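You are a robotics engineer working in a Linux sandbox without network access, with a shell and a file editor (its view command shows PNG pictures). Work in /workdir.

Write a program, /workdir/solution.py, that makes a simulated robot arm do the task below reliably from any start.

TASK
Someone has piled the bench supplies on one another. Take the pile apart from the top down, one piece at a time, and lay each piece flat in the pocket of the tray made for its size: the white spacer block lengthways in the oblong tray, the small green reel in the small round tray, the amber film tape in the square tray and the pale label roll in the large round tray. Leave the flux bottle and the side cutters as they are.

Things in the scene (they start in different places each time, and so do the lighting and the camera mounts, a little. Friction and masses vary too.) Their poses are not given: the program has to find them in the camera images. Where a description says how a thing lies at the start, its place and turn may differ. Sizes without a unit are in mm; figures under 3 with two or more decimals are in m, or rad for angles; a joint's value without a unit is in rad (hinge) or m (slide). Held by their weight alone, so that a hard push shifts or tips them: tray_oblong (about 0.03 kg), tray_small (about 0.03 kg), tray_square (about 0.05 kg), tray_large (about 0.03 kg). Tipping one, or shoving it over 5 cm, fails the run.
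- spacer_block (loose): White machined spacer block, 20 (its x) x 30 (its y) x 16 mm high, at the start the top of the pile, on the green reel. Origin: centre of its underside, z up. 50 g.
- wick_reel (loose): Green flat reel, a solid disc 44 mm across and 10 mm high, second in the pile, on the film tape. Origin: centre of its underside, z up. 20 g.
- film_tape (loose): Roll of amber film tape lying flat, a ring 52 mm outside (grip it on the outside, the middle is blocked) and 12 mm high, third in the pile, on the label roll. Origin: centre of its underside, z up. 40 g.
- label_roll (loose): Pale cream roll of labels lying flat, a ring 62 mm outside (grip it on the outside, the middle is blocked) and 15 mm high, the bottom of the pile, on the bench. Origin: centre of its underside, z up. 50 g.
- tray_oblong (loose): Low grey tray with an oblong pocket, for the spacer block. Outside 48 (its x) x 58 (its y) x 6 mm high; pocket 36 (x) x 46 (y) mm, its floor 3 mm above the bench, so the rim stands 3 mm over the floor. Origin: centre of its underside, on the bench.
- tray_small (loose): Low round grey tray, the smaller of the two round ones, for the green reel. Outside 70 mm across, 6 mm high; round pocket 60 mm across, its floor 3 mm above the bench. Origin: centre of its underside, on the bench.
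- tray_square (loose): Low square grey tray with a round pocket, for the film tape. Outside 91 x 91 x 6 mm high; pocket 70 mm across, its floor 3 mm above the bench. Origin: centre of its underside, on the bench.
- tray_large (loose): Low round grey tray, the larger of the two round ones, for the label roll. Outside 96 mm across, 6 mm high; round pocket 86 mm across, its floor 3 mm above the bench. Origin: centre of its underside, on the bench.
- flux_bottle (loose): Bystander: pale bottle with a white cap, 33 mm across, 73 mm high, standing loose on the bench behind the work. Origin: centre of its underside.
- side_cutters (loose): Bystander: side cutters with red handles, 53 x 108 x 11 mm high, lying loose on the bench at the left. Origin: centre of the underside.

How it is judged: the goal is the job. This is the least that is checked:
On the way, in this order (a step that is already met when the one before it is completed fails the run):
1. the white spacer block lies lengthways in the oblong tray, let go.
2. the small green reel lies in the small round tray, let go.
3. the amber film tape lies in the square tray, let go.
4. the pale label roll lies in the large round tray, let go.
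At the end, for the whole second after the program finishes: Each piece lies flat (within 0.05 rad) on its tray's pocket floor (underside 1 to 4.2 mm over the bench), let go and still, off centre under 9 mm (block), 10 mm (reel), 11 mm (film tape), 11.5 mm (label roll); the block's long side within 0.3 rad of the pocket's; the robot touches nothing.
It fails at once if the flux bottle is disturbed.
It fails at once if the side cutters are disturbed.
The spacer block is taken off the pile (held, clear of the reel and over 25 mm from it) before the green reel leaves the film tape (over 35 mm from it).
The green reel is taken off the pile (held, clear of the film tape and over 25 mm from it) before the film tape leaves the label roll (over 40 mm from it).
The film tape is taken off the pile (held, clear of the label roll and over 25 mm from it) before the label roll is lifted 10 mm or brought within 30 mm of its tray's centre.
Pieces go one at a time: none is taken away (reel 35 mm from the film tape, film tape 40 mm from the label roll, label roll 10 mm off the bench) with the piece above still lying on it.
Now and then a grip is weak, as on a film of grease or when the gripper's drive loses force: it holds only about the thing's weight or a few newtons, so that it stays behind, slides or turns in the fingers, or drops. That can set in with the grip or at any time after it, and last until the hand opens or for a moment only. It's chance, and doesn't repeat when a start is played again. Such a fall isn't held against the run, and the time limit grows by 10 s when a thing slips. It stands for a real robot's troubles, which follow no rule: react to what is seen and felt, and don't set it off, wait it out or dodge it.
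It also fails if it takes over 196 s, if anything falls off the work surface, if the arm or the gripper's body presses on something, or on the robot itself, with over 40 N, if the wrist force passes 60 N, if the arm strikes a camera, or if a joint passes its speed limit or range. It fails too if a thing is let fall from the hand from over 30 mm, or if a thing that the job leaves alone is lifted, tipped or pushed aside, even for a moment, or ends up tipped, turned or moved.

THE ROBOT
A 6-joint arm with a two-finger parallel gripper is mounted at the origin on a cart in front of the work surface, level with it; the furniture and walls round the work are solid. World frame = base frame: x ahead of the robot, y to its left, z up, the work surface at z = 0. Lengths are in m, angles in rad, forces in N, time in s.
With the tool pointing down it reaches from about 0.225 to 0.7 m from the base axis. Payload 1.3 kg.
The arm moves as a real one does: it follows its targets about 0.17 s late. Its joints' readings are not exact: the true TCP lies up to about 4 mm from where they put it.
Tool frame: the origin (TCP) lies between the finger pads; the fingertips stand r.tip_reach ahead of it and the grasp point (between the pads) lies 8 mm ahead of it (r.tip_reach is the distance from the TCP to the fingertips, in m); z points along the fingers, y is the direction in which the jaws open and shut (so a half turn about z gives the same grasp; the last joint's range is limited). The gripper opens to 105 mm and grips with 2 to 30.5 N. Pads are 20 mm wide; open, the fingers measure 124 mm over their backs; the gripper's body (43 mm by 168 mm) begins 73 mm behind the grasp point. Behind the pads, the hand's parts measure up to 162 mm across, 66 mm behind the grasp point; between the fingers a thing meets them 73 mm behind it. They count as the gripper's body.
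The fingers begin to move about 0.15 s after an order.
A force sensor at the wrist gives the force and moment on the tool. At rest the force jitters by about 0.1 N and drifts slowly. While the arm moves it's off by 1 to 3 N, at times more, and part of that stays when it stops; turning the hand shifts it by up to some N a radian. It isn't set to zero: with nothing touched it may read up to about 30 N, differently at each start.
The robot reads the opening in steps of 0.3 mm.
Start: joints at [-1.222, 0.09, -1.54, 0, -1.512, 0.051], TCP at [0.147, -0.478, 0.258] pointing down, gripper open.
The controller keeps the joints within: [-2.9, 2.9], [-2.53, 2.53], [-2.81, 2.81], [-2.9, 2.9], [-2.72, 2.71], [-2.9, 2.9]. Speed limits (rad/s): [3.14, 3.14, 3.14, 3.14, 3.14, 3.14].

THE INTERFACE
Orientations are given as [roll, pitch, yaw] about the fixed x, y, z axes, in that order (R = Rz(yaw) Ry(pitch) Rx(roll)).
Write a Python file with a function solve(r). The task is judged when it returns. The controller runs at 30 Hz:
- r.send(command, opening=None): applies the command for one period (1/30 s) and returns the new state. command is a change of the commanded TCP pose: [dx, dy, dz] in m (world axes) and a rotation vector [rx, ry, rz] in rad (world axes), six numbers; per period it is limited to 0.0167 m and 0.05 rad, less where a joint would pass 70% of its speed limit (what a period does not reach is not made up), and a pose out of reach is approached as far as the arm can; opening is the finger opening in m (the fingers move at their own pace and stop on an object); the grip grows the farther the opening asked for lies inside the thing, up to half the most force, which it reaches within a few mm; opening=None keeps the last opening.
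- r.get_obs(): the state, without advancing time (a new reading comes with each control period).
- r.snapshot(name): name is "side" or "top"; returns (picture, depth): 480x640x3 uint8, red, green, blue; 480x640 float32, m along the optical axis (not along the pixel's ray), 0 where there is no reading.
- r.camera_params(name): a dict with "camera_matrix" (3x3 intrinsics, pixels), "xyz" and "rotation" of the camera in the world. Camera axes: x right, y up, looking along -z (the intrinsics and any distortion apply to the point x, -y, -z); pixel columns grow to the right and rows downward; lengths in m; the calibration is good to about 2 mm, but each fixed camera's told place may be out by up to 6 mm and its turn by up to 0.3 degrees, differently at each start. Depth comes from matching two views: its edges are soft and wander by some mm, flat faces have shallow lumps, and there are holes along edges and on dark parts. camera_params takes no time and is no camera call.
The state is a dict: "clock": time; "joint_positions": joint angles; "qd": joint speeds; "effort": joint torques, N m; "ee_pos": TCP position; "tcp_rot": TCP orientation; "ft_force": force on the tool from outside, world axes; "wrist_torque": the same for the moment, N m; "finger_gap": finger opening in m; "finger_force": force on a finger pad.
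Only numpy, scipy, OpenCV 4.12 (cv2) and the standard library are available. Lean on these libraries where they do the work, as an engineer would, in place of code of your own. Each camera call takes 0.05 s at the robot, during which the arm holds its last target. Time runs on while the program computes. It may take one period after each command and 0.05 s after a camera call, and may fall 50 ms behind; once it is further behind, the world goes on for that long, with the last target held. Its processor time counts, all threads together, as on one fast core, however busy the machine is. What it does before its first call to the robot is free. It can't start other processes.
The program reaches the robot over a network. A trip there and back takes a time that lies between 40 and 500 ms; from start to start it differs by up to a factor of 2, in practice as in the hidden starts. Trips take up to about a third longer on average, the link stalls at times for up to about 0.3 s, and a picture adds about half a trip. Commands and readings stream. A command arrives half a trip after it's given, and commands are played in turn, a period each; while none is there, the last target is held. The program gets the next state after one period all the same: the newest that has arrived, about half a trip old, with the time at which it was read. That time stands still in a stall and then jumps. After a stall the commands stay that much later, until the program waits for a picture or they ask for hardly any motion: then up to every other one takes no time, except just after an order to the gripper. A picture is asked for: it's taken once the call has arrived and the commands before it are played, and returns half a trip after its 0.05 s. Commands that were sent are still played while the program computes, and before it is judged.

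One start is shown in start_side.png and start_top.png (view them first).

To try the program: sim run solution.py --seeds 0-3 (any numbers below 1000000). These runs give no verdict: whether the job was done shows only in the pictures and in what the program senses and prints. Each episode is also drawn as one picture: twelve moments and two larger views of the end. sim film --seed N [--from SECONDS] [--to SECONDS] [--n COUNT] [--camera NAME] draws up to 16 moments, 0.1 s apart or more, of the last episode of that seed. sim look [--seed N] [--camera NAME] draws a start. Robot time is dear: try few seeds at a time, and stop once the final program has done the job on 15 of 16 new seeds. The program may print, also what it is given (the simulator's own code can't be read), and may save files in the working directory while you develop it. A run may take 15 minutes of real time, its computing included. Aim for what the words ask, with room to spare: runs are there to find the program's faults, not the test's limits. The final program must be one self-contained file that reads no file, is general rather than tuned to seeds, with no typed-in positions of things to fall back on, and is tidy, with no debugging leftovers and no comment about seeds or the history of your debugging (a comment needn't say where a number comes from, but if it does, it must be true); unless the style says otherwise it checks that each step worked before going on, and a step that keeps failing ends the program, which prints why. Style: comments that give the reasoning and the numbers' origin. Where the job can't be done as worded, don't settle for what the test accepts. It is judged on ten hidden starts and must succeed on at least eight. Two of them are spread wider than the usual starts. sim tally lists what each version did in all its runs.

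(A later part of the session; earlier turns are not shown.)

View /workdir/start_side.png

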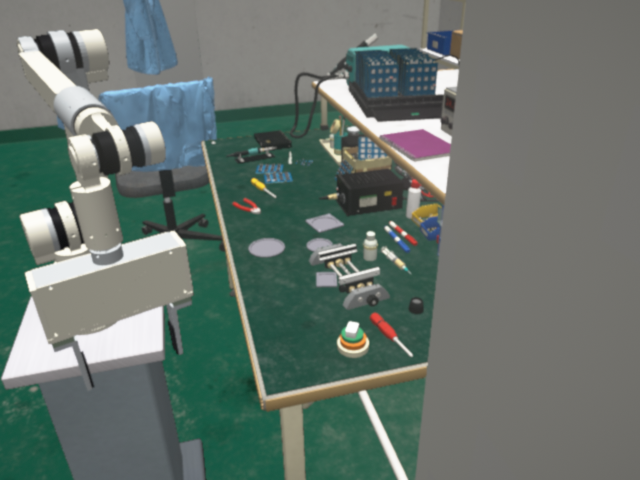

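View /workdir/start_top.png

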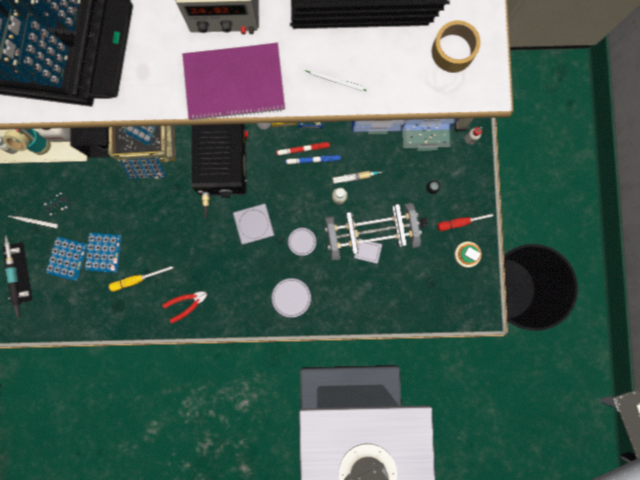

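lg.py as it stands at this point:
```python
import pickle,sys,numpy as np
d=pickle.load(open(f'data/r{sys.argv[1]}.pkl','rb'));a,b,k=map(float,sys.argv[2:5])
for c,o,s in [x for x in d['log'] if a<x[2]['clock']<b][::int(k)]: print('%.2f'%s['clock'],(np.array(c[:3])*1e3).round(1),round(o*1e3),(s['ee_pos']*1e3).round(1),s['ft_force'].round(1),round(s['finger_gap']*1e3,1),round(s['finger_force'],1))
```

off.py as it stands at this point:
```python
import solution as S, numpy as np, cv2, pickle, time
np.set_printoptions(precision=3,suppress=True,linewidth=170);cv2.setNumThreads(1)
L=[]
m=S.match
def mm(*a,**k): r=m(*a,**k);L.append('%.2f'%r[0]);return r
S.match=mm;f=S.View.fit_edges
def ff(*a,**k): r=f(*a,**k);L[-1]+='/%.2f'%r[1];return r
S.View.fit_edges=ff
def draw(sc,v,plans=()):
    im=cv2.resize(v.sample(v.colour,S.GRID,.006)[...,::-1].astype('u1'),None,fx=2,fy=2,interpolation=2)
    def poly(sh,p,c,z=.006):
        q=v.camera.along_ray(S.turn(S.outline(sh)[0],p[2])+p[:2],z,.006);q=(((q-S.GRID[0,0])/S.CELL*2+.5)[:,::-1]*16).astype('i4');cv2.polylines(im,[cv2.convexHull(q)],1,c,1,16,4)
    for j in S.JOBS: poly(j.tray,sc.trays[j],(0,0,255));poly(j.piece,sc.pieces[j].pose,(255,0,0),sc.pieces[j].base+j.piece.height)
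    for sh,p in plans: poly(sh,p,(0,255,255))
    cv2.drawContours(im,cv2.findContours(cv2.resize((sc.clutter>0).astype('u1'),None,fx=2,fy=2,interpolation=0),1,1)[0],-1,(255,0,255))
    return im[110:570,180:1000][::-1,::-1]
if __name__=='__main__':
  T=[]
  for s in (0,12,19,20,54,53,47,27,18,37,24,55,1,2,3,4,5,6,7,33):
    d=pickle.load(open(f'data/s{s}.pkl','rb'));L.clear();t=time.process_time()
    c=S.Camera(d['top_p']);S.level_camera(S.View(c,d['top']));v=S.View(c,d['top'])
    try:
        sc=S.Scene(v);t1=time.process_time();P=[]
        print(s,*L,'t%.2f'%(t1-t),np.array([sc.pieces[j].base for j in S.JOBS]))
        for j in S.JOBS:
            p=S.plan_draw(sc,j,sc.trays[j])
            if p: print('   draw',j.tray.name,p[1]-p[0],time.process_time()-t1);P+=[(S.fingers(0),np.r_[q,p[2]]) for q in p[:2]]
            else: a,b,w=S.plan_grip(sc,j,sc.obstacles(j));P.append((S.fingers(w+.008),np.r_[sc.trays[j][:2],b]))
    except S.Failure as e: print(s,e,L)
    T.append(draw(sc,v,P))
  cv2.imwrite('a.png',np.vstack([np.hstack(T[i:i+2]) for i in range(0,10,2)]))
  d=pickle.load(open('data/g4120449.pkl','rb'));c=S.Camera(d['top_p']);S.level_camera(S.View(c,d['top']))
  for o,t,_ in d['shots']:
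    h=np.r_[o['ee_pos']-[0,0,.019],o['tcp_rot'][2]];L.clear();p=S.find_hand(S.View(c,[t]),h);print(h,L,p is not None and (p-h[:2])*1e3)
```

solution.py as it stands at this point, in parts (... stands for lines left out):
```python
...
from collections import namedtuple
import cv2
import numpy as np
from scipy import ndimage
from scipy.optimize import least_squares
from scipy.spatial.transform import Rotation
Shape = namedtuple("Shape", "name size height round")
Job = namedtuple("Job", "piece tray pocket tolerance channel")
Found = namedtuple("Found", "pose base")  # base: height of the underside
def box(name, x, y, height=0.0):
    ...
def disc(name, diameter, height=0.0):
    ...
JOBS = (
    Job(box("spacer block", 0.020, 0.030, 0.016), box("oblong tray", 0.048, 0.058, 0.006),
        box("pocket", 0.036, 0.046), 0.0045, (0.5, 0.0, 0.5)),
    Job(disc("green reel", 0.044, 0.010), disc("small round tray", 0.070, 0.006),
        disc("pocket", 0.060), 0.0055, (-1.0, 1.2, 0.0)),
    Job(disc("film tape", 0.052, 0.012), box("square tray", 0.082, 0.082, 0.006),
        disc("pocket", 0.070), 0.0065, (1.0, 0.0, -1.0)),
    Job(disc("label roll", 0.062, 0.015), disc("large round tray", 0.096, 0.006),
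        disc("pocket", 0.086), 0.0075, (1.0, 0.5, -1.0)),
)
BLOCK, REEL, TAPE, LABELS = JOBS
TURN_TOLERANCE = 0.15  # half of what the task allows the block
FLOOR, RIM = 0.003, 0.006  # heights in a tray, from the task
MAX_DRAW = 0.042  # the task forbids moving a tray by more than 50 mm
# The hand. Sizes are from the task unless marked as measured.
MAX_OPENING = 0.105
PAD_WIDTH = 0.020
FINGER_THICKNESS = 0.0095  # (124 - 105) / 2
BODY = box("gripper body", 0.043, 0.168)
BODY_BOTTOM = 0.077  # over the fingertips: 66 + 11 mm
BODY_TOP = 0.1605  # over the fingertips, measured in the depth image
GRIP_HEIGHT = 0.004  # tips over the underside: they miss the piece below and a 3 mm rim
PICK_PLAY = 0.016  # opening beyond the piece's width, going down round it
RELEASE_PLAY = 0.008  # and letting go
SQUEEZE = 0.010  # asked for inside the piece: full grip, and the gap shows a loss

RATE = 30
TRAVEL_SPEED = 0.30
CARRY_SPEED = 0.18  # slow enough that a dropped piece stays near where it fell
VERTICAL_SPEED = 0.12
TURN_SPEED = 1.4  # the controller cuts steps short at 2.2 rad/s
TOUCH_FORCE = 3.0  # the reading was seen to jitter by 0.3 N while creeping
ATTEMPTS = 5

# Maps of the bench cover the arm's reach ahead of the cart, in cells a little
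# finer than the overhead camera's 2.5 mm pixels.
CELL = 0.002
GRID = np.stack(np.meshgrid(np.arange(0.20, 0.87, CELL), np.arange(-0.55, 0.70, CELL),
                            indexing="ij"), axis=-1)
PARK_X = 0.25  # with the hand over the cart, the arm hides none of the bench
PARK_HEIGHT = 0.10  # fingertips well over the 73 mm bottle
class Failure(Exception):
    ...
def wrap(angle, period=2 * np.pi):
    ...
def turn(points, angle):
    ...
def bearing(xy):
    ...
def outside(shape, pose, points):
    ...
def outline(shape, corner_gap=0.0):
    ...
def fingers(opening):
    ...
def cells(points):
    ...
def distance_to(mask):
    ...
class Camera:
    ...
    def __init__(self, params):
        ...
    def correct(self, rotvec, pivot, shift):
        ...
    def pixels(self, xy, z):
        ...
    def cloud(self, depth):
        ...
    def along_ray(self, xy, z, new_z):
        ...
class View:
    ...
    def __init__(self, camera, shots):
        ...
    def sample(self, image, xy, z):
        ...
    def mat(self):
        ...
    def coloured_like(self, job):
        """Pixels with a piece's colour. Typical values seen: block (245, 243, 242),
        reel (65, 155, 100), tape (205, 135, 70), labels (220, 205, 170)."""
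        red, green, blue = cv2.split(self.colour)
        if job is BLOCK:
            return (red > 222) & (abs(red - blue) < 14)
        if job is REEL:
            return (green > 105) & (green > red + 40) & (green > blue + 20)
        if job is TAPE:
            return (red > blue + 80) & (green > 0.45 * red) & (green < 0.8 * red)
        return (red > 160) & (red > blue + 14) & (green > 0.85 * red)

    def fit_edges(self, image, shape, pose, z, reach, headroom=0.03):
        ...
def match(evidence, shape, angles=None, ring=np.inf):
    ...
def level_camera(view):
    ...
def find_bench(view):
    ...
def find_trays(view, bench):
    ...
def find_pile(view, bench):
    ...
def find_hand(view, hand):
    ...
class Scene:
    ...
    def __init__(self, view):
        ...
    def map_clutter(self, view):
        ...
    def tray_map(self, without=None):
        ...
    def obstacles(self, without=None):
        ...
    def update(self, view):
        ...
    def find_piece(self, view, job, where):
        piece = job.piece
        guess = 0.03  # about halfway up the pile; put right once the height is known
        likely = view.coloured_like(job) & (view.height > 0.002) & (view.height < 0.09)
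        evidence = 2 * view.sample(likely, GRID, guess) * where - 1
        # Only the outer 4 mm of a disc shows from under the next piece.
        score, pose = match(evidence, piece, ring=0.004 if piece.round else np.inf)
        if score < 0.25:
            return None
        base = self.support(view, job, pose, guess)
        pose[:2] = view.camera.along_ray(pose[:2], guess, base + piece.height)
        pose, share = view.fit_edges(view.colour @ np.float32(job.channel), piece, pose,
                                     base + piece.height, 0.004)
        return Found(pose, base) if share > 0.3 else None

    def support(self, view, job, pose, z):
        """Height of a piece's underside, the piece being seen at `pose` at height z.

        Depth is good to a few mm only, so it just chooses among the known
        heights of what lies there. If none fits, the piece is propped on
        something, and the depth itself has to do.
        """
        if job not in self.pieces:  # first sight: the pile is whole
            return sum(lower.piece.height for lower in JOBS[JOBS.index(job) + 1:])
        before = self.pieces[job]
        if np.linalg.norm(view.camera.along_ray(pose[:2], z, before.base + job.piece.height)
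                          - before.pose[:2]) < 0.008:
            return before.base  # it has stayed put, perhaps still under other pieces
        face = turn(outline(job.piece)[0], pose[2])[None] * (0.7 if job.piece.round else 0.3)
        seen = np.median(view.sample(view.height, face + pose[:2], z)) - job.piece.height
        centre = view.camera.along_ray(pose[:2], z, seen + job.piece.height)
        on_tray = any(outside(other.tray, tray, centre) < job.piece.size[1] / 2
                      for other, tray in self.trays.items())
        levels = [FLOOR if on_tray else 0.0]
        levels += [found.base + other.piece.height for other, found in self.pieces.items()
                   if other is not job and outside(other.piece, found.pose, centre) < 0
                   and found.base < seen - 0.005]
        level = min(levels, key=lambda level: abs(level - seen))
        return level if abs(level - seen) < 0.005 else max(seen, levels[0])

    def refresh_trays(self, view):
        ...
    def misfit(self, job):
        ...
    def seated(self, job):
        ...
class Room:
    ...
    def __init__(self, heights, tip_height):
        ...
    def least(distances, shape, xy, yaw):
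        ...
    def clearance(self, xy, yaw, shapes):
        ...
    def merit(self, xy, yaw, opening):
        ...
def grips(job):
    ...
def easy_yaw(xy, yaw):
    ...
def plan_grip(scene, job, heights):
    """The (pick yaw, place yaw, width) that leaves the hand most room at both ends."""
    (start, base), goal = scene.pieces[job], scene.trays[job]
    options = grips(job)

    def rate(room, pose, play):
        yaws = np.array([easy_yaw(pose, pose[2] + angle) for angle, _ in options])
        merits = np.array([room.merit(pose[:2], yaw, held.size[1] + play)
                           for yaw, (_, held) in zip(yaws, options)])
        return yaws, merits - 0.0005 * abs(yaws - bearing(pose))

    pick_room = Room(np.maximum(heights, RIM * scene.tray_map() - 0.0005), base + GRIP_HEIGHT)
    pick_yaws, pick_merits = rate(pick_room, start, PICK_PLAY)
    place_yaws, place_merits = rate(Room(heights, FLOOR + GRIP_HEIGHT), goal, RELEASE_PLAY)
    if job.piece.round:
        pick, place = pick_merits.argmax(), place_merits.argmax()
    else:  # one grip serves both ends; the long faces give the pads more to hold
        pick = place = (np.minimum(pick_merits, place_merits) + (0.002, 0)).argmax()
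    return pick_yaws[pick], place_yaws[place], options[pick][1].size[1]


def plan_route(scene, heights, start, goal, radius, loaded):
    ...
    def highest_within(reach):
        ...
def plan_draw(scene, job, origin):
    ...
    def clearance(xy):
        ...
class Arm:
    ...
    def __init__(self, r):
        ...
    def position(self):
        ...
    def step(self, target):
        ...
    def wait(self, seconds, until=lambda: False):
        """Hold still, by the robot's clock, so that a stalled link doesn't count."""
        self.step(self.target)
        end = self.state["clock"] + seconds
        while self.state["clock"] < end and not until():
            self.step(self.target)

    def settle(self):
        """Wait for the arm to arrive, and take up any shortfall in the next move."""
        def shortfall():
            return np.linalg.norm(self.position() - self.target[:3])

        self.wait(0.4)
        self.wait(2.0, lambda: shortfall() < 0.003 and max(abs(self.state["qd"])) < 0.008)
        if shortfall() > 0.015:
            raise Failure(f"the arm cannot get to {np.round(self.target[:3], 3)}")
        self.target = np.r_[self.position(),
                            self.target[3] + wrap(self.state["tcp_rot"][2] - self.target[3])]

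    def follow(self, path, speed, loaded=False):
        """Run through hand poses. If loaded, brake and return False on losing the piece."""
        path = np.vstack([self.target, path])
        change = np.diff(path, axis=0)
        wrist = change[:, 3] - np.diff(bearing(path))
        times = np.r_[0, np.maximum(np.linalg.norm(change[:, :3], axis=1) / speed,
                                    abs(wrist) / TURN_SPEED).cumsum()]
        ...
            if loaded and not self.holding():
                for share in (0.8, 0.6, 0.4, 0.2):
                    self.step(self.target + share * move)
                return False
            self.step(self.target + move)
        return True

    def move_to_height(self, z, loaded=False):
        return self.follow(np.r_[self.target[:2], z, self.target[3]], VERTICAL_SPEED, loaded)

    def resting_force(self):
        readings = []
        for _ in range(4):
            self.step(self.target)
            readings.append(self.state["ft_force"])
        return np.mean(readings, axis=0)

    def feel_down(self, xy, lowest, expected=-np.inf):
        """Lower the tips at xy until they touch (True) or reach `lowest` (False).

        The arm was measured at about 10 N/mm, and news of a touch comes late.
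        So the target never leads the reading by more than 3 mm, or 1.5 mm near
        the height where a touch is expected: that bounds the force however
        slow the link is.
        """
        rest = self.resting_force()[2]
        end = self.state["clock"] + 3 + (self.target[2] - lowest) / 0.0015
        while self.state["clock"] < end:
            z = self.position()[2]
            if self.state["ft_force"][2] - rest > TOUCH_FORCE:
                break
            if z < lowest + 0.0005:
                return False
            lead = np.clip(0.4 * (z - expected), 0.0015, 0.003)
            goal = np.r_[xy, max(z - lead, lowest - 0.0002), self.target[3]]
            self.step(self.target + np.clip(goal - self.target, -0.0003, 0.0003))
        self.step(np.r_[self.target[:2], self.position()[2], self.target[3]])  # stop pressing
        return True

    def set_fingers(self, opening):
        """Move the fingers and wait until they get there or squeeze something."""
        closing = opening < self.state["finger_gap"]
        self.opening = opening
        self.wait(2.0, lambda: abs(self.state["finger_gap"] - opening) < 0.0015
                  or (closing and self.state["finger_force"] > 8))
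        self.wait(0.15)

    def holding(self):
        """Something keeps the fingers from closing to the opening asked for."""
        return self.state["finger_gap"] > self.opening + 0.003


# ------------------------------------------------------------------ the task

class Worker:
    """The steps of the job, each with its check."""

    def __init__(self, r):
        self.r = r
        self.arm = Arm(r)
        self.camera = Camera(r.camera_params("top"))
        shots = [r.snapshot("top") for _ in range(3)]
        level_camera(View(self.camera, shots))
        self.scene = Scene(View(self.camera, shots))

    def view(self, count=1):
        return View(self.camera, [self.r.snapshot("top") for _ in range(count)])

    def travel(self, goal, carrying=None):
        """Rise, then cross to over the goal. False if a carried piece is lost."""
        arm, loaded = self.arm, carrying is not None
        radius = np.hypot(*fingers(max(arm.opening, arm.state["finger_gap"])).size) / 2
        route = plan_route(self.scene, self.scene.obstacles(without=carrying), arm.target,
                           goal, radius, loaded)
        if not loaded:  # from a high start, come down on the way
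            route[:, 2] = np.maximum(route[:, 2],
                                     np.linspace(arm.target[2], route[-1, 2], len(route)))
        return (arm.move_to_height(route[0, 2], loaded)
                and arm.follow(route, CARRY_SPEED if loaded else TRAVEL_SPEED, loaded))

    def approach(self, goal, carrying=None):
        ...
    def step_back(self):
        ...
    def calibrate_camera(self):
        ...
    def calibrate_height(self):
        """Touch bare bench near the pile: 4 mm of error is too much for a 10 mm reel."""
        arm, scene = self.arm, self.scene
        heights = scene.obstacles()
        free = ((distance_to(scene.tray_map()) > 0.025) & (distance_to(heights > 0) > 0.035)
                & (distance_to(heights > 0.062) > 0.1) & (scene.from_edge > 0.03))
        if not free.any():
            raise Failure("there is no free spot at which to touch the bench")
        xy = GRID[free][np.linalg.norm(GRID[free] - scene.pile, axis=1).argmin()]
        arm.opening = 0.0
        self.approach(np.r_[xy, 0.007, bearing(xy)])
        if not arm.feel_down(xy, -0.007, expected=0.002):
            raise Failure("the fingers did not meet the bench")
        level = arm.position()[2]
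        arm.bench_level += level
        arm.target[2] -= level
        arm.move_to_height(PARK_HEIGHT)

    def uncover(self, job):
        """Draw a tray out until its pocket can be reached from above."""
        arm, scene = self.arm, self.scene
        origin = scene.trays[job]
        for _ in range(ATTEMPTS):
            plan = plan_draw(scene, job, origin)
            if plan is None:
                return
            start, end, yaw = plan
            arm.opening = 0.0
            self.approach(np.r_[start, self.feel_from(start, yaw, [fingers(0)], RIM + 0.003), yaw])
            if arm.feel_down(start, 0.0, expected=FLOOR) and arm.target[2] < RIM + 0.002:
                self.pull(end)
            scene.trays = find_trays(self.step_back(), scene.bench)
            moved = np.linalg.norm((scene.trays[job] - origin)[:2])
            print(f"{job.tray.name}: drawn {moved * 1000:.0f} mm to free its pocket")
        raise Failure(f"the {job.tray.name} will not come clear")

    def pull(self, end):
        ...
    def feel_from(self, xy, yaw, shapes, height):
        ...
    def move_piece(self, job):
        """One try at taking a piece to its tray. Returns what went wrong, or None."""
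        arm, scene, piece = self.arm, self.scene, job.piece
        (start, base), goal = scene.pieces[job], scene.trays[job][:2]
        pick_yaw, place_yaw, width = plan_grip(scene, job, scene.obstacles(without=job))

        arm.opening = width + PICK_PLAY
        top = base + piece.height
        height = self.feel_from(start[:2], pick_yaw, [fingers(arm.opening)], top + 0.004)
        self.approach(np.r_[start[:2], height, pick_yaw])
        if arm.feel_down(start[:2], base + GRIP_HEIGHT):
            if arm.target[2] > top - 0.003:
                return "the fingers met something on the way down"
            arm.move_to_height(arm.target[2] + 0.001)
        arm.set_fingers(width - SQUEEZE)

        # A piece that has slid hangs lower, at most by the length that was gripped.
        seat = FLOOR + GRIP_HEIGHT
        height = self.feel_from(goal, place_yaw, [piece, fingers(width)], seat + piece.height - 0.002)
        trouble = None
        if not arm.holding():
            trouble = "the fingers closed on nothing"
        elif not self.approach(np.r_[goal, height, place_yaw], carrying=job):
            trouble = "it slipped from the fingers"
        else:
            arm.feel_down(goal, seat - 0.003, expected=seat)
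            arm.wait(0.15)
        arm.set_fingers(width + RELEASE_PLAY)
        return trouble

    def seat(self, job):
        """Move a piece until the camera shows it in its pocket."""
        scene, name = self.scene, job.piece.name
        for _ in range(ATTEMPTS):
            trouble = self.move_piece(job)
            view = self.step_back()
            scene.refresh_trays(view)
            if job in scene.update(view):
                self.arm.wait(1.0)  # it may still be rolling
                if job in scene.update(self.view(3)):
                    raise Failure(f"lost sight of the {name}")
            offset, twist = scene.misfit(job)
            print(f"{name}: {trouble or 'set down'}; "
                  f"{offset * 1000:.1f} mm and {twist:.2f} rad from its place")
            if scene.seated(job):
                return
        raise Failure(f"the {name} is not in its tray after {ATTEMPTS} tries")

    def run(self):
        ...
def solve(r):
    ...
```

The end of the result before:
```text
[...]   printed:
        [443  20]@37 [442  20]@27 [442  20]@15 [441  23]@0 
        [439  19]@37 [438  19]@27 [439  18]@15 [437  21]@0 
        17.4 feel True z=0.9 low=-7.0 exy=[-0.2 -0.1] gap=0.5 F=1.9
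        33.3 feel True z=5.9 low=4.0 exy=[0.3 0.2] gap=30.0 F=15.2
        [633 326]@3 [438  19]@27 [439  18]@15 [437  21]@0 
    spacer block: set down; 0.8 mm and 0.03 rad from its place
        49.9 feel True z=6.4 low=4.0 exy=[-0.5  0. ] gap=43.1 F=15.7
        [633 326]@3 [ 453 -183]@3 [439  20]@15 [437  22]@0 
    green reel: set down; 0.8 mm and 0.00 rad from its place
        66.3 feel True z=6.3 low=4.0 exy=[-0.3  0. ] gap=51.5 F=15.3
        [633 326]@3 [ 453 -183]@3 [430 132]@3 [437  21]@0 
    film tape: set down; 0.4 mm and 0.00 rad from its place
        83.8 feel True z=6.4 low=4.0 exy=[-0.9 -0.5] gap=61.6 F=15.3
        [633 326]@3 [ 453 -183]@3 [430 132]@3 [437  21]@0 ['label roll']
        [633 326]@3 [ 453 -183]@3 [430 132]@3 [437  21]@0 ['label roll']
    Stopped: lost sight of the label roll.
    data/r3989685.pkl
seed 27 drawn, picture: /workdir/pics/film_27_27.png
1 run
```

```bash
cd /workdir; python3 lg.py 4118852 77 84.5 6; cat > v6.py <<'E'
import solution as S,pickle,numpy as np,cv2
T=[]
for n in (3989685,4118852,4122687):
    d=pickle.load(open(f'data/r{n}.pkl','rb'));sh=[x for _,x in d['shots']];c=S.Camera(d['top_p']);S.level_camera(S.View(c,sh[:3]));sc=S.Scene(S.View(c,sh[:3]));v=S.View(c,sh[-2:]);R=[]
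    for j in S.JOBS:
        u,w=c.pixels(sc.trays[j][:2],.01).astype(int);R.append(cv2.resize(v.colour[w-25:w+25,u-25:u+25,::-1].astype('u1'),None,fx=7,fy=7,interpolation=0))
    print(np.c_[v.colour[w,u:u+16],v.height[w,u:u+16]*1e3].astype(int).T);T.append(np.hstack(R))
cv2.imwrite('a.png',np.vstack(T))
E
python3 v6.py
```

View /workdir/a.png

```text
77.04 [ 0.   0.  -0.3] 78 [532.  284.9  28.3] [ 0.6 -1.4  2.1] 78.0 0.0
77.24 [ 0.   0.  -0.3] 78 [532.  284.9  26.6] [ 0.  -1.7  2.3] 78.0 0.0
77.44 [0. 0. 0.] 78 [532.  284.9  24.8] [ 0.7 -1.5  2.3] 78.0 0.0
77.62 [0. 0. 0.] 52 [532.  284.8  23.5] [ 0.1 -1.7  2. ] 78.0 0.0
77.84 [0. 0. 0.] 52 [532.  284.9  23.1] [ 0.1 -1.9  2.5] 78.0 0.0
78.03 [0. 0. 0.] 52 [532.  284.9  23.1] [ 0.1 -1.6  2.4] 61.6 15.3
78.23 [0. 0. 0.] 52 [532.  284.9  23.1] [ 0.4 -1.9  2.5] 61.6 15.2
78.42 [0.  0.  1.9] 52 [532.  284.9  23.2] [ 0.2 -1.7  2.4] 61.6 15.2
78.64 [0.  0.  3.8] 52 [532.  284.9  23.1] [ 0.2 -1.8  2.1] 61.6 15.3
78.83 [0.  0.  1.9] 52 [529.3 283.3  25.5] [ 0.2 -1.6  0.3] 61.6 15.2
79.04 [0. 0. 0.] 52 [530.6 284.   48.4] [-0.3 -1.4  2.5] 61.6 15.2
79.24 [3.7 1.2 0. ] 52 [532.1 284.9  65.2] [ 0.1 -2.4  2.6] 61.9 5.1
79.44 [ 6.  -0.1  0. ] 52 [532.8 285.2  69.3] [ 0.1 -2.4  1.5] 61.1 15.2
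79.62 [ 4.1 -3.4  2.7] 52 [546.6 289.9  75.6] [ 0.2 -1.7  2.7] 61.1 15.2
79.83 [ 2.3 -4.8  2.7] 52 [580.2 292.1  76.4] [ 0.3 -2.7  0.8] 61.1 15.2
80.03 [ 1.8 -5.1  0.7] 52 [607.8 277.4  85.7] [ 2.7 -1.   3.3] 61.1 15.2
80.24 [ 2.4 -4.7 -2.6] 52 [626.1 249.9  97.1] [-0.4 -1.7  4.4] 61.1 15.2
80.44 [ 1.4 -1.3 -0.9] 52 [637.7 219.5  93.9] [-1.9 -0.3  1.8] 61.1 15.2
80.64 [0. 0. 0.] 52 [650.7 191.5  80.8] [-1.6 -1.3  1.5] 61.1 15.2
80.84 [ 0.  0. -0.] 52 [660.6 177.5  71.8] [-0.4 -1.3  1.9] 61.1 15.2
81.03 [ 0.   0.  -2.5] 52 [662.1 175.8  68.4] [-0.4 -1.8  1.7] 61.1 15.2
81.24 [ 0.   0.  -1.9] 52 [662.5 175.7  66.5] [-0.4 -2.1  1.5] 61.1 15.2
81.42 [0. 0. 0.] 52 [664.6 176.1  59.2] [ 0.2 -1.8  3. ] 61.1 15.3
81.64 [0. 0. 0.] 52 [662.4 175.3  42.4] [-0.8 -1.3  1. ] 61.1 15.2
81.83 [0. 0. 0.] 52 [662.5 175.3  39.9] [-0.7 -1.8  1.9] 61.1 15.2
82.03 [0. 0. 0.] 52 [662.4 175.3  39.6] [-0.7 -2.   2. ] 61.1 15.2
82.24 [ 0.   0.  -0.3] 52 [662.3 175.2  39.5] [-0.5 -2.   2. ] 61.1 15.2
82.42 [ 0.   0.  -0.2] 52 [662.3 175.2  39.1] [-0.8 -1.7  2.3] 61.1 15.2
82.64 [ 0.   0.  -0.3] 52 [662.1 175.2  37. ] [-0.8 -1.8  2. ] 61.1 15.2
82.83 [ 0.   0.  -0.3] 52 [662.1 175.2  35.5] [-0.6 -1.6  2.2] 61.1 15.2
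83.03 [ 0.   0.  -0.2] 52 [662.1 175.2  33.8] [-1.  -1.8  1.7] 61.1 15.2
83.24 [ 0.  0. -0.] 52 [662.5 175.3  33. ] [-1.2 -2.3  5. ] 61.1 15.3
83.42 [0. 0. 0.] 52 [663.1 175.4  32.9] [-1.8 -2.3  7.8] 61.1 15.3
83.64 [0. 0. 0.] 70 [663.2 175.5  32.9] [-2.2 -2.1  8.7] 61.1 15.3
83.84 [0. 0. 0.] 70 [663.2 175.5  32.9] [-1.4 -1.7  8.2] 61.1 15.3
84.04 [0. 0. 0.] 70 [662.  175.1  31.3] [-0.8 -1.9  2.5] 69.7 0.0
84.24 [0.  0.  0.2] 70 [661.8 175.   31.3] [-1.1 -2.   2. ] 69.9 0.0
84.44 [0.  0.  3.1] 70 [661.7 175.   31.3] [-0.6 -2.1  2.3] 69.9 0.0
[[20 19 20 20 24 28 33 30 33 27 31 34 35 36 38 39]
 [63 60 61 62 64 66 68 66 66 65 66 69 70 68 70 70]
 [49 48 49 50 52 54 55 55 55 53 55 57 58 57 58 59]
 [-1  1 -1  1  0  1  1  0  0  1 -3 -1  0  0  0  1]]
[[212 212 213 214 213 212 212 210 211 218 225 227 225 212 203 210]
 [215 215 215 216 215 215 214 211 201 204 218 222 220 207 205 214]
 [225 224 225 225 225 225 224 219 195 177 184 191 190 194 210 223]
 [  1  -3   0   0   0   4   4   5  10  11  13  15  14   6   5   3]]
[[160 162 161 159 159 161 160 161 163 189 228 245 249 247 227 179]
 [164 165 164 164 162 164 164 164 164 179 217 238 245 243 222 176]
 [168 169 167 168 167 168 167 167 164 165 184 212 223 219 193 165]
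 [  3   0   1  -1   0   3   0   5   6  13  19  17  15  13   8   4]]
```

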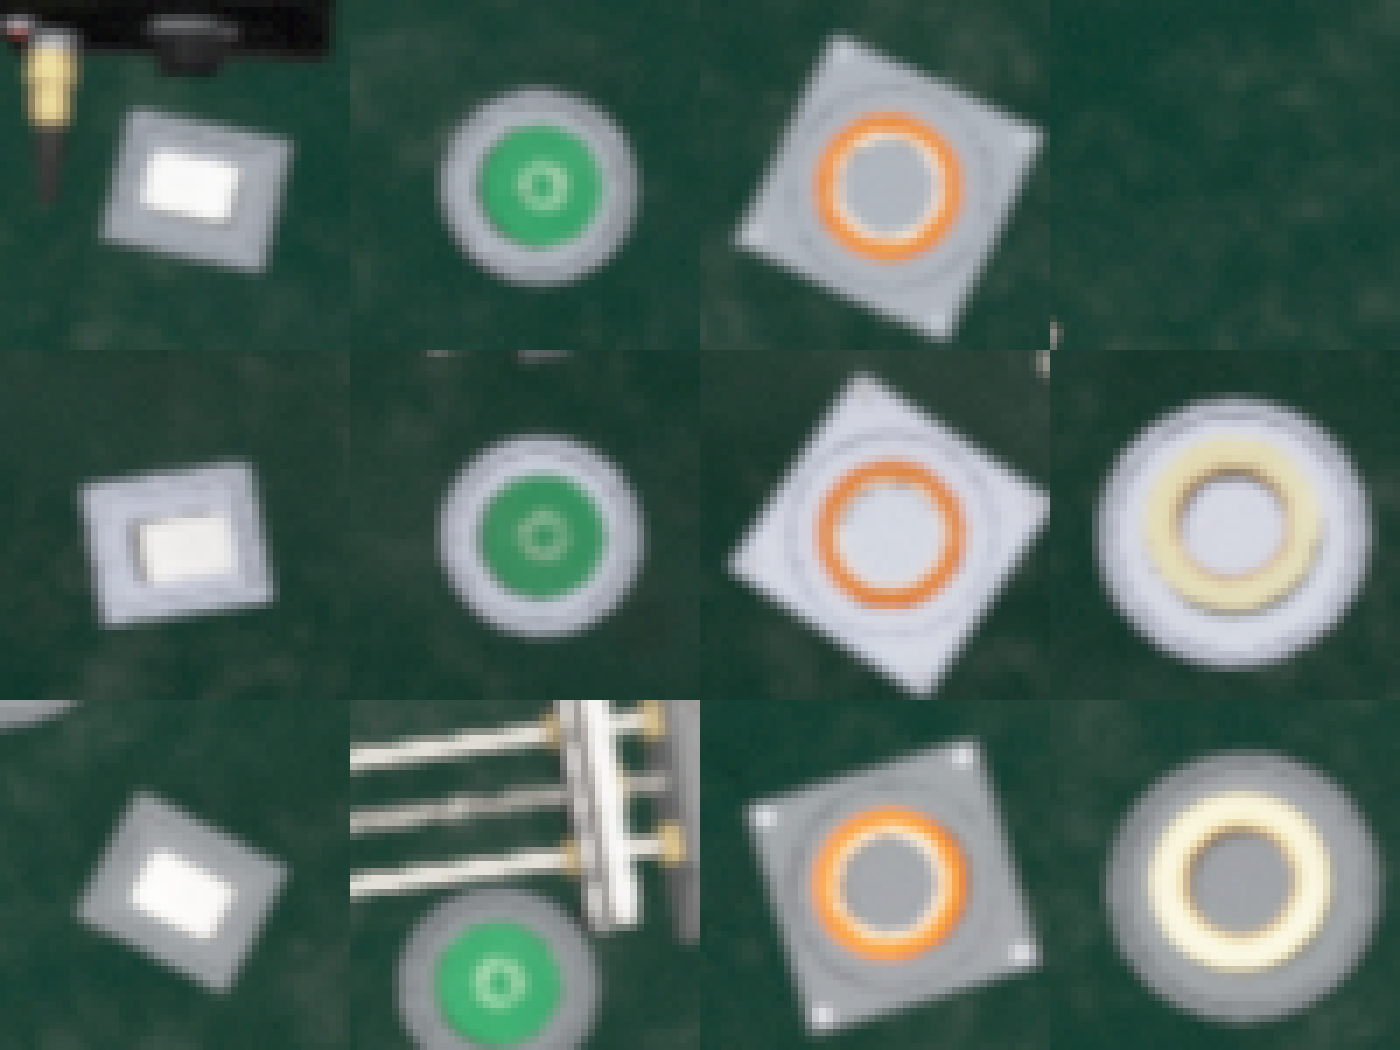

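```bash
cd /workdir; python3 lg.py 3989685 83 88 3; sim film --seed 27 --from 83 --to 90 --n 12
```

View /workdir/pics/film_27_27.png

```text
83.01 [ 0.   0.  -0.2] 52 [467.9 307.1  31.1] [-2.6  0.7  0.6] 61.6 15.3
83.10 [ 0.   0.  -0.3] 52 [467.9 307.1  30.2] [-2.4  0.6  0.7] 61.6 15.2
83.22 [ 0.   0.  -0.3] 52 [467.9 307.1  29.3] [-2.6  0.8  1. ] 61.6 15.3
83.32 [ 0.   0.  -0.2] 52 [467.9 307.1  28.7] [-2.3  0.7  0.9] 61.6 15.3
83.41 [ 0.   0.  -0.1] 52 [467.9 307.1  28.2] [-2.5  0.6  1.4] 61.6 15.3
83.51 [ 0.   0.  -0.2] 52 [467.9 307.1  27.5] [-2.4  0.7  1.1] 61.6 15.3
83.62 [ 0.   0.  -0.3] 52 [467.9 307.1  26.7] [-2.6  1.   1.1] 61.6 15.2
83.72 [ 0.   0.  -0.3] 52 [468.  307.2  26.3] [-3.   0.5  3.9] 61.6 15.3
83.82 [0.  0.  1.5] 52 [468.3 307.4  26.3] [-3.4  0.1  5.8] 61.6 15.3
83.92 [0. 0. 0.] 52 [468.6 307.5  26.3] [-4.2 -0.3  9. ] 61.6 15.3
84.02 [0. 0. 0.] 52 [468.8 307.7  26.3] [-4.3 -0.3 10.3] 61.6 15.3
84.12 [0. 0. 0.] 70 [468.9 307.7  26.3] [-4.3 -0.6 10.6] 61.6 15.3
84.22 [0. 0. 0.] 70 [468.9 307.7  26.3] [-4.1 -0.5 10.7] 61.6 15.3
84.31 [0. 0. 0.] 70 [468.9 307.7  26.3] [-4.1 -0.8 10.8] 61.6 15.3
84.42 [0. 0. 0.] 70 [468.9 307.7  26.3] [-4.2 -0.6 10.8] 61.6 15.3
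84.50 [0. 0. 0.] 70 [468.2 307.2  24.9] [-2.   0.3  2.4] 67.5 0.8
84.62 [0. 0. 0.] 70 [468.2 307.3  24.9] [-2.9  0.8  4.3] 68.3 15.1
84.72 [0. 0. 0.] 70 [468.2 307.3  24.9] [-2.9  0.7  4.4] 68.3 15.1
84.83 [0. 0. 0.] 70 [468.2 307.3  24.9] [-2.9  0.6  4.1] 68.3 15.1
84.91 [0. 0. 0.] 70 [468.2 307.3  24.9] [-2.8  0.8  4.1] 68.3 15.1
85.03 [0. 0. 0.] 70 [468.2 307.3  24.9] [-2.4  1.1  3.6] 68.3 15.0
85.11 [0. 0. 0.] 70 [468.2 307.3  24.9] [-2.1  1.3  3.3] 68.3 15.0
85.22 [0. 0. 0.] 70 [468.1 307.3  24.9] [-1.7  1.3  3.5] 68.3 15.0
85.32 [0. 0. 0.] 70 [468.1 307.2  24.9] [-1.9  1.3  3.3] 68.3 15.0
85.42 [0. 0. 0.] 70 [468.  307.2  24.9] [-1.7  1.2  3.2] 68.3 15.0
85.52 [0. 0. 0.] 70 [468.  307.2  24.9] [-1.7  1.   3.2] 68.3 15.0
85.62 [0. 0. 0.] 70 [468.  307.2  24.9] [-1.7  1.2  3.3] 68.3 15.0
85.72 [0. 0. 0.] 70 [468.  307.2  24.9] [-1.8  1.3  3.2] 68.3 15.0
85.82 [0. 0. 0.] 70 [468.  307.2  24.9] [-1.8  1.5  3.4] 68.3 15.0
85.92 [0. 0. 0.] 70 [468.  307.1  24.9] [-1.7  1.4  3.2] 68.3 15.0
86.02 [0. 0. 0.] 70 [468.  307.2  24.9] [-1.7  1.4  3.2] 68.3 15.0
86.09 [0. 0. 0.] 70 [468.  307.2  24.9] [-1.8  1.2  3.4] 68.3 15.0
86.22 [0. 0. 0.] 70 [468.  307.1  24.9] [-1.7  1.4  3.4] 68.3 15.0
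86.32 [0. 0. 0.] 70 [468.  307.2  24.9] [-1.7  1.4  3.4] 68.3 15.0
86.42 [0.  0.  0.8] 70 [468.  307.2  24.9] [-1.8  1.2  3.2] 68.3 15.0
86.52 [0.  0.  2.5] 70 [468.  307.2  24.9] [-1.6  1.2  3.3] 68.3 15.0
86.62 [0.  0.  3.7] 70 [468.  307.2  24.9] [-1.6  1.3  3.2] 68.3 15.0
86.72 [0.  0.  3.9] 70 [467.8 307.   24.9] [-1.8  1.3  3.1] 68.3 15.0
86.83 [0.  0.  3.9] 70 [466.8 306.3  24.9] [-2.6  0.5  3. ] 68.3 15.1
86.91 [0.  0.  3.9] 70 [464.9 304.9  26.2] [-3.5  0.7  1.2] 68.3 14.9
87.03 [0.  0.  3.9] 70 [464.3 304.5  36.1] [-4.   1.5  0.1] 68.3 14.9
87.12 [0.  0.  3.9] 70 [465.8 305.6  48.5] [-1.3  0.8  0.8] 68.3 14.9
87.22 [0.  0.  3.1] 70 [467.1 306.5  62.2] [-0.4 -0.4  1.3] 68.3 14.9
87.33 [0.  0.  1.4] 70 [467.6 306.9  75.8] [-2.1  1.4  0.5] 68.3 14.9
87.42 [0.  0.  0.2] 70 [467.8 307.   87.8] [-1.3 -0.8  0.8] 68.3 14.9
87.53 [-0.3 -0.2  0. ] 70 [467.9 307.1  99.4] [-2.1 -0.1  1.2] 68.3 14.9
87.62 [-2.7 -2.   0. ] 70 [468.3 307.4 107.2] [-1.8  0.4  0.8] 68.3 14.9
87.72 [-6.2 -4.4  0. ] 70 [467.9 307.1 112.5] [-1.9  0.6  2.1] 68.3 14.9
87.82 [-7.8 -5.6  0. ] 70 [467.9 307.1 116. ] [-1.8  0.8  1. ] 68.3 14.9
87.92 [-7.8 -5.6  0. ] 70 [467.8 307.  118.2] [-2.8  0.3  0.6] 68.3 14.9
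picture: /workdir/pics/part_0_27.png
```

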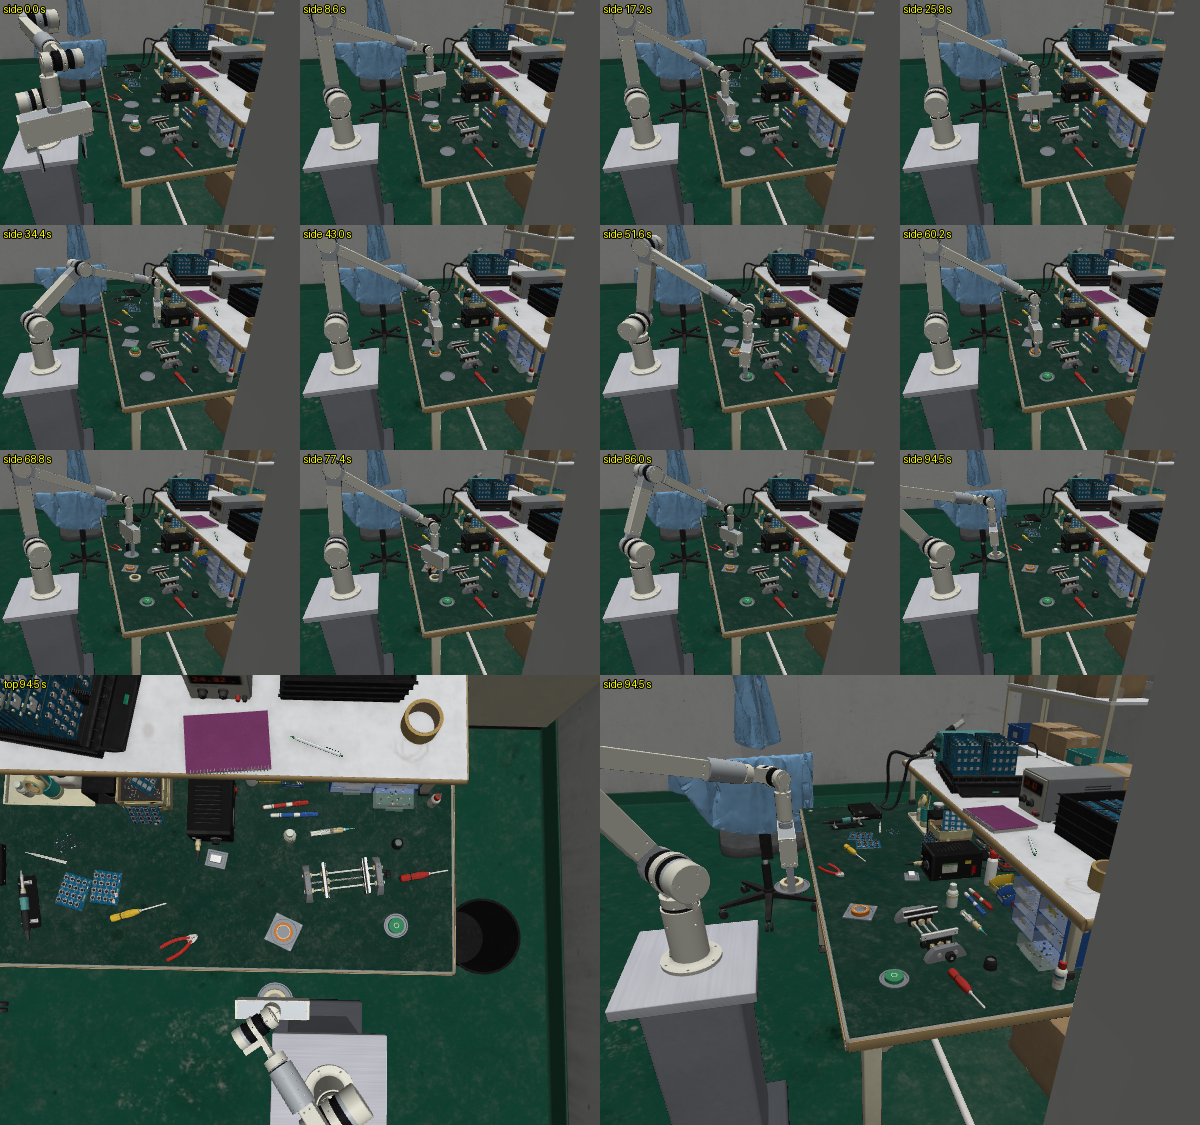

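```bash
cd /workdir; cat > ed.py <<'E'
s=open('/workdir/solution.py').read()
def rep(a,b):
    global s
    assert s.count(a)==1,(s.count(a),a); s=s.replace(a,b)
def between(a,b,new):
    global s
    i=s.index(a);j=s.index(b,i);s=s[:i]+new+s[j:]
def save(): open('/workdir/solution.py','w').write(s)
E
python3 - <<'E'
from ed import *
rep("GRIP_HEIGHT = 0.004 ","GRIP_HEIGHT = 0.0045 ")
rep("VERTICAL_SPEED = 0.12\n","VERTICAL_SPEED = 0.10\nGENTLE_SPEED = 0.03  # leaving a thing: a brisk start was seen to swerve by 4 mm\n")
rep("ATTEMPTS = 5","FIRM_GRIP = 8.0  # about half of the 15 N that a sound grip reads\nATTEMPTS = 5")
rep("return (red > 222) & (abs(red - blue) < 14)","# A well-lit tray is nearly as white, but lower.\n            return (red > 215) & (abs(red - blue) < 14) & (self.height > 0.006)")
rep("(red > 160) & (red > blue + 14) & (green > 0.85 * red)","(red > 160) & (np.minimum(red, green) > blue + 11) & (green > 0.85 * red)")
rep(" & (view.height > 0.002) & (view.height < 0.09)"," & (view.height < 0.09)")
between("        face = turn(","        centre = view",'''        # Rings show the ground through their middle, so discs are read near the edge.
        face = turn(outline(job.piece)[0], pose[2])[None] * (0.83 if job.piece.round else 0.3)
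        top = np.median(view.sample(view.height, face + pose[:2], z))
        seen = top + 0.004 - job.piece.height  # such small faces were seen to read 4 mm low
''')
between("    def settle(self):","        if shortfall() > 0.015",'''    def settle(self):
        """Wait for the arm to arrive, and take up any shortfall in the next move."""
        def shortfall():
            return np.linalg.norm(self.position() - self.target[:3])

        def arrived():
            # A joint that reverses pauses briefly, so one still reading is not enough.
            still.append(shortfall() < 0.003 and max(abs(self.state["qd"])) < 0.008)
            return all(still[-7:])

        still = [False]
        self.wait(0.3)
        self.wait(2.0, arrived)
''')
between("    def move_to_height","    def resting_force",'''    def move_to_height(self, z, speed=VERTICAL_SPEED, loaded=False):
        return self.follow(np.r_[self.target[:2], z, self.target[3]], speed, loaded)

''')
between("    def feel_down","# ------------------------------------------------------------------ the task",'''    def feel_down(self, xy, lowest, expected=-np.inf):
        """Lower the tips at xy to `lowest`. If they touch first, back off by 0.8 mm
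        and return the height of the touch; otherwise return None.

        The arm was measured at about 10 N/mm, and news of a touch comes late.
        So the target never leads the reading by more than 3 mm, or 1.8 mm near
        the height where a touch is expected: that bounds the force however
        slow the link is.
        """
        rest = self.resting_force()[2]
        end = self.state["clock"] + 3 + (self.target[2] - lowest) / 0.0015
        while True:
            z = self.position()[2]
            if self.state["ft_force"][2] - rest > TOUCH_FORCE or self.state["clock"] > end:
                break
            if z < lowest + 0.001:  # the rest is already on its way
                return None
            lead = np.clip(0.6 * (z - expected), 0.0018, 0.003)
            goal = np.r_[xy, max(z - lead, lowest), self.target[3]]
            self.step(self.target + np.clip(goal - self.target, -0.0003, 0.0003))
        self.step(np.r_[self.target[:2], z + 0.0008, self.target[3]])
        self.wait(1.0, lambda: self.state["ft_force"][2] - rest < 1.0)
        return z

    def grip(self, width):
        """Close on a piece. True if the grip is firm and the gap is the piece's width."""
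        self.opening = width - SQUEEZE
        self.wait(1.5, lambda: self.state["finger_force"] > FIRM_GRIP)
        self.wait(0.25)
        return (self.state["finger_force"] > FIRM_GRIP
                and abs(self.state["finger_gap"] - width) < 0.003)

    def holding(self):
        """Something keeps the fingers from closing to the opening asked for."""
        return self.state["finger_gap"] > self.opening + 0.002 or self.state["finger_force"] > 1

    def release(self, width):
        """Open a little, and make sure that the fingers press on nothing.

        Fingers that open against a rim from inside would carry the tray off,
        so in that case they ease off, rise and open again.
        """
        def free():
            return (abs(self.state["finger_gap"] - self.opening) < 0.001
                    and self.state["finger_force"] < 0.5)

        for _ in range(ATTEMPTS):
            self.opening = width + RELEASE_PLAY
            self.wait(1.5, free)
            self.wait(0.15)
            if free():
                return
            self.opening = width + 0.002
            self.wait(0.4)
            self.move_to_height(self.target[2] + 0.002)
        raise Failure("the fingers will not come free")


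''')
rep("arm.move_to_height(route[0, 2], loaded)","arm.move_to_height(route[0, 2], loaded=loaded)")
rep('''        if not arm.feel_down(xy, -0.007, expected=0.002):
            raise Failure("the fingers did not meet the bench")
        level = arm.position()[2]
''','''        level = arm.feel_down(xy, -0.007, expected=0.002)
        if level is None:
            raise Failure("the fingers did not meet the bench")
''')
rep("        arm.move_to_height(PARK_HEIGHT)\n","")
rep('''            self.approach(np.r_[start, self.feel_from(start, yaw, [fingers(0)], RIM + 0.003), yaw])
            if arm.feel_down(start, 0.0, expected=FLOOR) and arm.target[2] < RIM + 0.002:
                self.pull(end)
''','''            height = self.feel_from(start, yaw, [fingers(0)], RIM + 0.003)
            self.approach(np.r_[start, height, yaw])
            touch = arm.feel_down(start, -0.001, expected=FLOOR)
            if touch is not None and touch < RIM - 0.001:
                self.pull(end)
            arm.move_to_height(height + 0.005, GENTLE_SPEED)
''')
between("        if arm.feel_down(start[:2], base","    def seat(self",'''        touch = arm.feel_down(start[:2], base + GRIP_HEIGHT)
        if touch is not None and touch > top - 0.004:
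            return "the fingers met something on the way down"
        for _ in range(2):
            if arm.grip(width):
                break
            arm.release(max(width, arm.state["finger_gap"]))
        else:
            arm.move_to_height(height, GENTLE_SPEED)
            return "the grip was weak or the wrong width"

        # A piece that has slid hangs lower, at most by the length that was gripped.
        seat = FLOOR + GRIP_HEIGHT
        height = self.feel_from(goal, place_yaw, [held, fingers(width)],
                                seat + piece.height - 0.003)
        if not (arm.move_to_height(arm.target[2] + 0.006, GENTLE_SPEED, loaded=True)
                and self.approach(np.r_[goal, height, place_yaw], carrying=job)):
            return "it slipped from the fingers"
        arm.feel_down(goal, seat - 0.003, expected=seat)
        if arm.target[2] < seat:  # the tips must be over the rim before they open
            arm.move_to_height(seat)
        arm.release(width)
        arm.move_to_height(max(height, arm.target[2]) + 0.003, GENTLE_SPEED)
        return None

''')
rep("""pick_yaw, place_yaw, width = plan_grip(scene, job, scene.obstacles(without=job))
""","""pick_yaw, place_yaw, held = plan_grip(scene, job, scene.obstacles(without=job))
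        width = held.size[1]
""")
rep("options[pick][1].size[1]","options[pick][1]")
rep('The (pick yaw, place yaw, width) that leaves the hand most room at both ends.','The (pick yaw, place yaw, shape as held) that leaves most room at both ends.')
save()
E
sed -i 's/fingers(w+.008)/fingers(w.size[1]+.008)/' off.py
cat > rp.py <<'E'
import off,solution as S,pickle,numpy as np,glob,sys
from off import L
sup=S.Scene.support;E={j:[] for j in S.JOBS}
def s2(self,view,job,pose,z):
    b=sup(self,view,job,pose,z);face=S.turn(S.outline(job.piece)[0],pose[2])[None]*(.83 if job.piece.round else .3)
    E[job].append(np.median(view.sample(view.height,face+pose[:2],z))-job.piece.height-b);return b
S.Scene.support=s2
for f in glob.glob('data/r*.pkl'):
    d=pickle.load(open(f,'rb'));sh=[x for _,x in d['shots']];c=S.Camera(d['top_p']);S.level_camera(S.View(c,sh[:3]));sc=S.Scene(S.View(c,sh[:3]));L.clear()
    sc.update(S.View(c,sh[-2:]));print(f,L,[round(float(E[j][-1])*1e3,1) for j in S.JOBS])
E
python3 rp.py; cat solution.py wrap.txt | sed "s/s.state\['clock'\],x,/s.state['clock'],x and round(x*1e3,1),/" > dev.py; sed -i "s/s.state\['clock'\],x,/s.state['clock'],x and round(x*1e3,1),/" wrap.txt; sim run dev.py --seeds 27,12,54 | grep -v 'cam\|@'
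```

```text
data/r4120449.pkl ['0.87/1.00', '0.92/1.00', '0.88/1.00', '0.90/1.00'] [-2.9, -4.4, -4.6, -3.7]
data/r4122687.pkl ['0.87/1.00', '0.91/1.00', '0.86/1.00', '0.90/1.00'] [-2.2, -3.9, -4.6, -3.9]
data/r3936776.pkl ['0.88/1.00', '0.85/1.00', '0.78/1.00', '0.87/1.00'] [-2.9, -4.3, -6.6, -3.8]
data/r3989685.pkl ['0.08', '0.83/1.00', '0.85/1.00', '0.89/1.00'] [-0.1, -2.6, -7.4, 0.4]
data/r4118852.pkl ['0.82/1.00', '0.77/1.00', '0.72/1.00', '0.90/0.98'] [-2.4, -3.7, -6.9, -4.5]
seed 27: ran (106.01 s, 1.93 s of it while the program computed)
  peaks (forces smoothed over 0.04 s; joint_speed as a share of its limit): {'wrist_N': 13.85, 'joint_speed': 0.44}
  printed:
        19.6 feel 0.9 z=0.9 low=-7.0 exy=[-0.1 -0.1] gap=0.5 F=4.4
        26.8 feel None z=42.5 low=41.5 exy=[-0.1 -0.1] gap=46.1 F=0.0
        37.5 feel 6.8 z=6.8 low=4.5 exy=[-0.  -0.1] gap=29.7 F=15.2
    spacer block: set down; 1.0 mm and 0.02 rad from its place
        50.1 feel None z=32.2 low=31.5 exy=[-0.1 -0.1] gap=60.0 F=0.0
        57.9 feel 7.3 z=7.2 low=4.5 exy=[ 0.5 -0.2] gap=43.1 F=15.3
    green reel: set down; 0.9 mm and 0.00 rad from its place
        69.3 feel None z=20.3 low=19.5 exy=[-0.1 -0. ] gap=68.1 F=0.0
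        77.1 feel 7.3 z=7.3 low=4.5 exy=[0.7 0.2] gap=51.5 F=15.3
    film tape: set down; 0.6 mm and 0.00 rad from its place
        89.1 feel None z=5.3 low=4.5 exy=[-0.1 -0.1] gap=78.0 F=0.0
        98.4 feel 7.3 z=7.3 low=4.5 exy=[-0.1 -0. ] gap=61.6 F=15.3
    label roll: set down; 0.4 mm and 0.00 rad from its place
    Done: all four pieces lie in their trays.
    data/r3989685.pkl
seed 12: ran (122.72 s, 2.24 s of it while the program computed)
  peaks (forces smoothed over 0.04 s; joint_speed as a share of its limit): {'wrist_N': 13.94, 'joint_speed': 0.44}
  printed:
        18.4 feel 0.9 z=0.9 low=-7.0 exy=[-0.1 -0. ] gap=0.5 F=4.4
        29.5 feel 3.0 z=3.0 low=-1.0 exy=[ 0.5 -0. ] gap=0.5 F=2.7
    oblong tray: drawn 26 mm to free its pocket
        45.5 feel None z=42.5 low=41.5 exy=[-0.1 -0.1] gap=35.9 F=0.0
        54.7 feel 6.8 z=6.8 low=4.5 exy=[-0.   0.1] gap=19.8 F=15.2
    spacer block: set down; 0.7 mm and 0.04 rad from its place
        65.9 feel None z=32.3 low=31.5 exy=[-0.2 -0. ] gap=60.0 F=0.0
        74.5 feel 7.3 z=7.3 low=4.5 exy=[0.5 0.3] gap=43.1 F=15.3
    green reel: set down; 1.6 mm and 0.00 rad from its place
        85.8 feel None z=20.3 low=19.5 exy=[-0.2 -0. ] gap=68.1 F=0.0
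        95.4 feel 7.3 z=7.3 low=4.5 exy=[-0.2  0.1] gap=51.5 F=15.3
    film tape: set down; 0.2 mm and 0.00 rad from its place
        107.6 feel None z=5.5 low=4.5 exy=[-0.2 -0.1] gap=78.0 F=0.0
        115.6 feel 7.3 z=7.3 low=4.5 exy=[0.6 0. ] gap=61.6 F=15.3
    label roll: set down; 1.1 mm and 0.00 rad from its place
    Done: all four pieces lie in their trays.
    data/r3937925.pkl
seed 54: ran (105.35 s, 1.83 s of it while the program computed)
  peaks (forces smoothed over 0.04 s; joint_speed as a share of its limit): {'wrist_N': 12.1, 'joint_speed': 0.42}
  printed:
        18.6 feel 0.9 z=0.9 low=-7.0 exy=[-0.1 -0. ] gap=0.5 F=3.8
        25.3 feel None z=42.3 low=41.5 exy=[-0.2 -0. ] gap=46.1 F=0.0
        35.6 feel 6.7 z=6.7 low=4.5 exy=[0.3 0.1] gap=29.7 F=15.3
    spacer block: set down; 0.5 mm and 0.00 rad from its place
        47.5 feel None z=32.4 low=31.5 exy=[-0.1  0. ] gap=60.0 F=0.0
        55.1 feel 7.3 z=7.3 low=4.5 exy=[0.8 0.1] gap=43.1 F=15.3
    green reel: set down; 1.7 mm and 0.00 rad from its place
        66.7 feel None z=20.3 low=19.5 exy=[-0. -0.] gap=68.1 F=0.0
        75.6 feel 7.4 z=7.3 low=4.5 exy=[-0.1 -0. ] gap=51.5 F=15.3
    film tape: set down; 0.3 mm and 0.00 rad from its place
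        88.0 feel None z=5.5 low=4.5 exy=[-0.2 -0. ] gap=78.0 F=0.0
        97.7 feel 7.3 z=7.3 low=4.5 exy=[ 0.1 -0.1] gap=61.6 F=15.3
    label roll: set down; 0.4 mm and 0.00 rad from its place
    Done: all four pieces lie in their trays.
    data/r3974919.pkl
seed 12 drawn, picture: /workdir/pics/film_30_12.png
seed 27 drawn, picture: /workdir/pics/film_30_27.png
seed 54 drawn, picture: /workdir/pics/film_30_54.png
3 run
```

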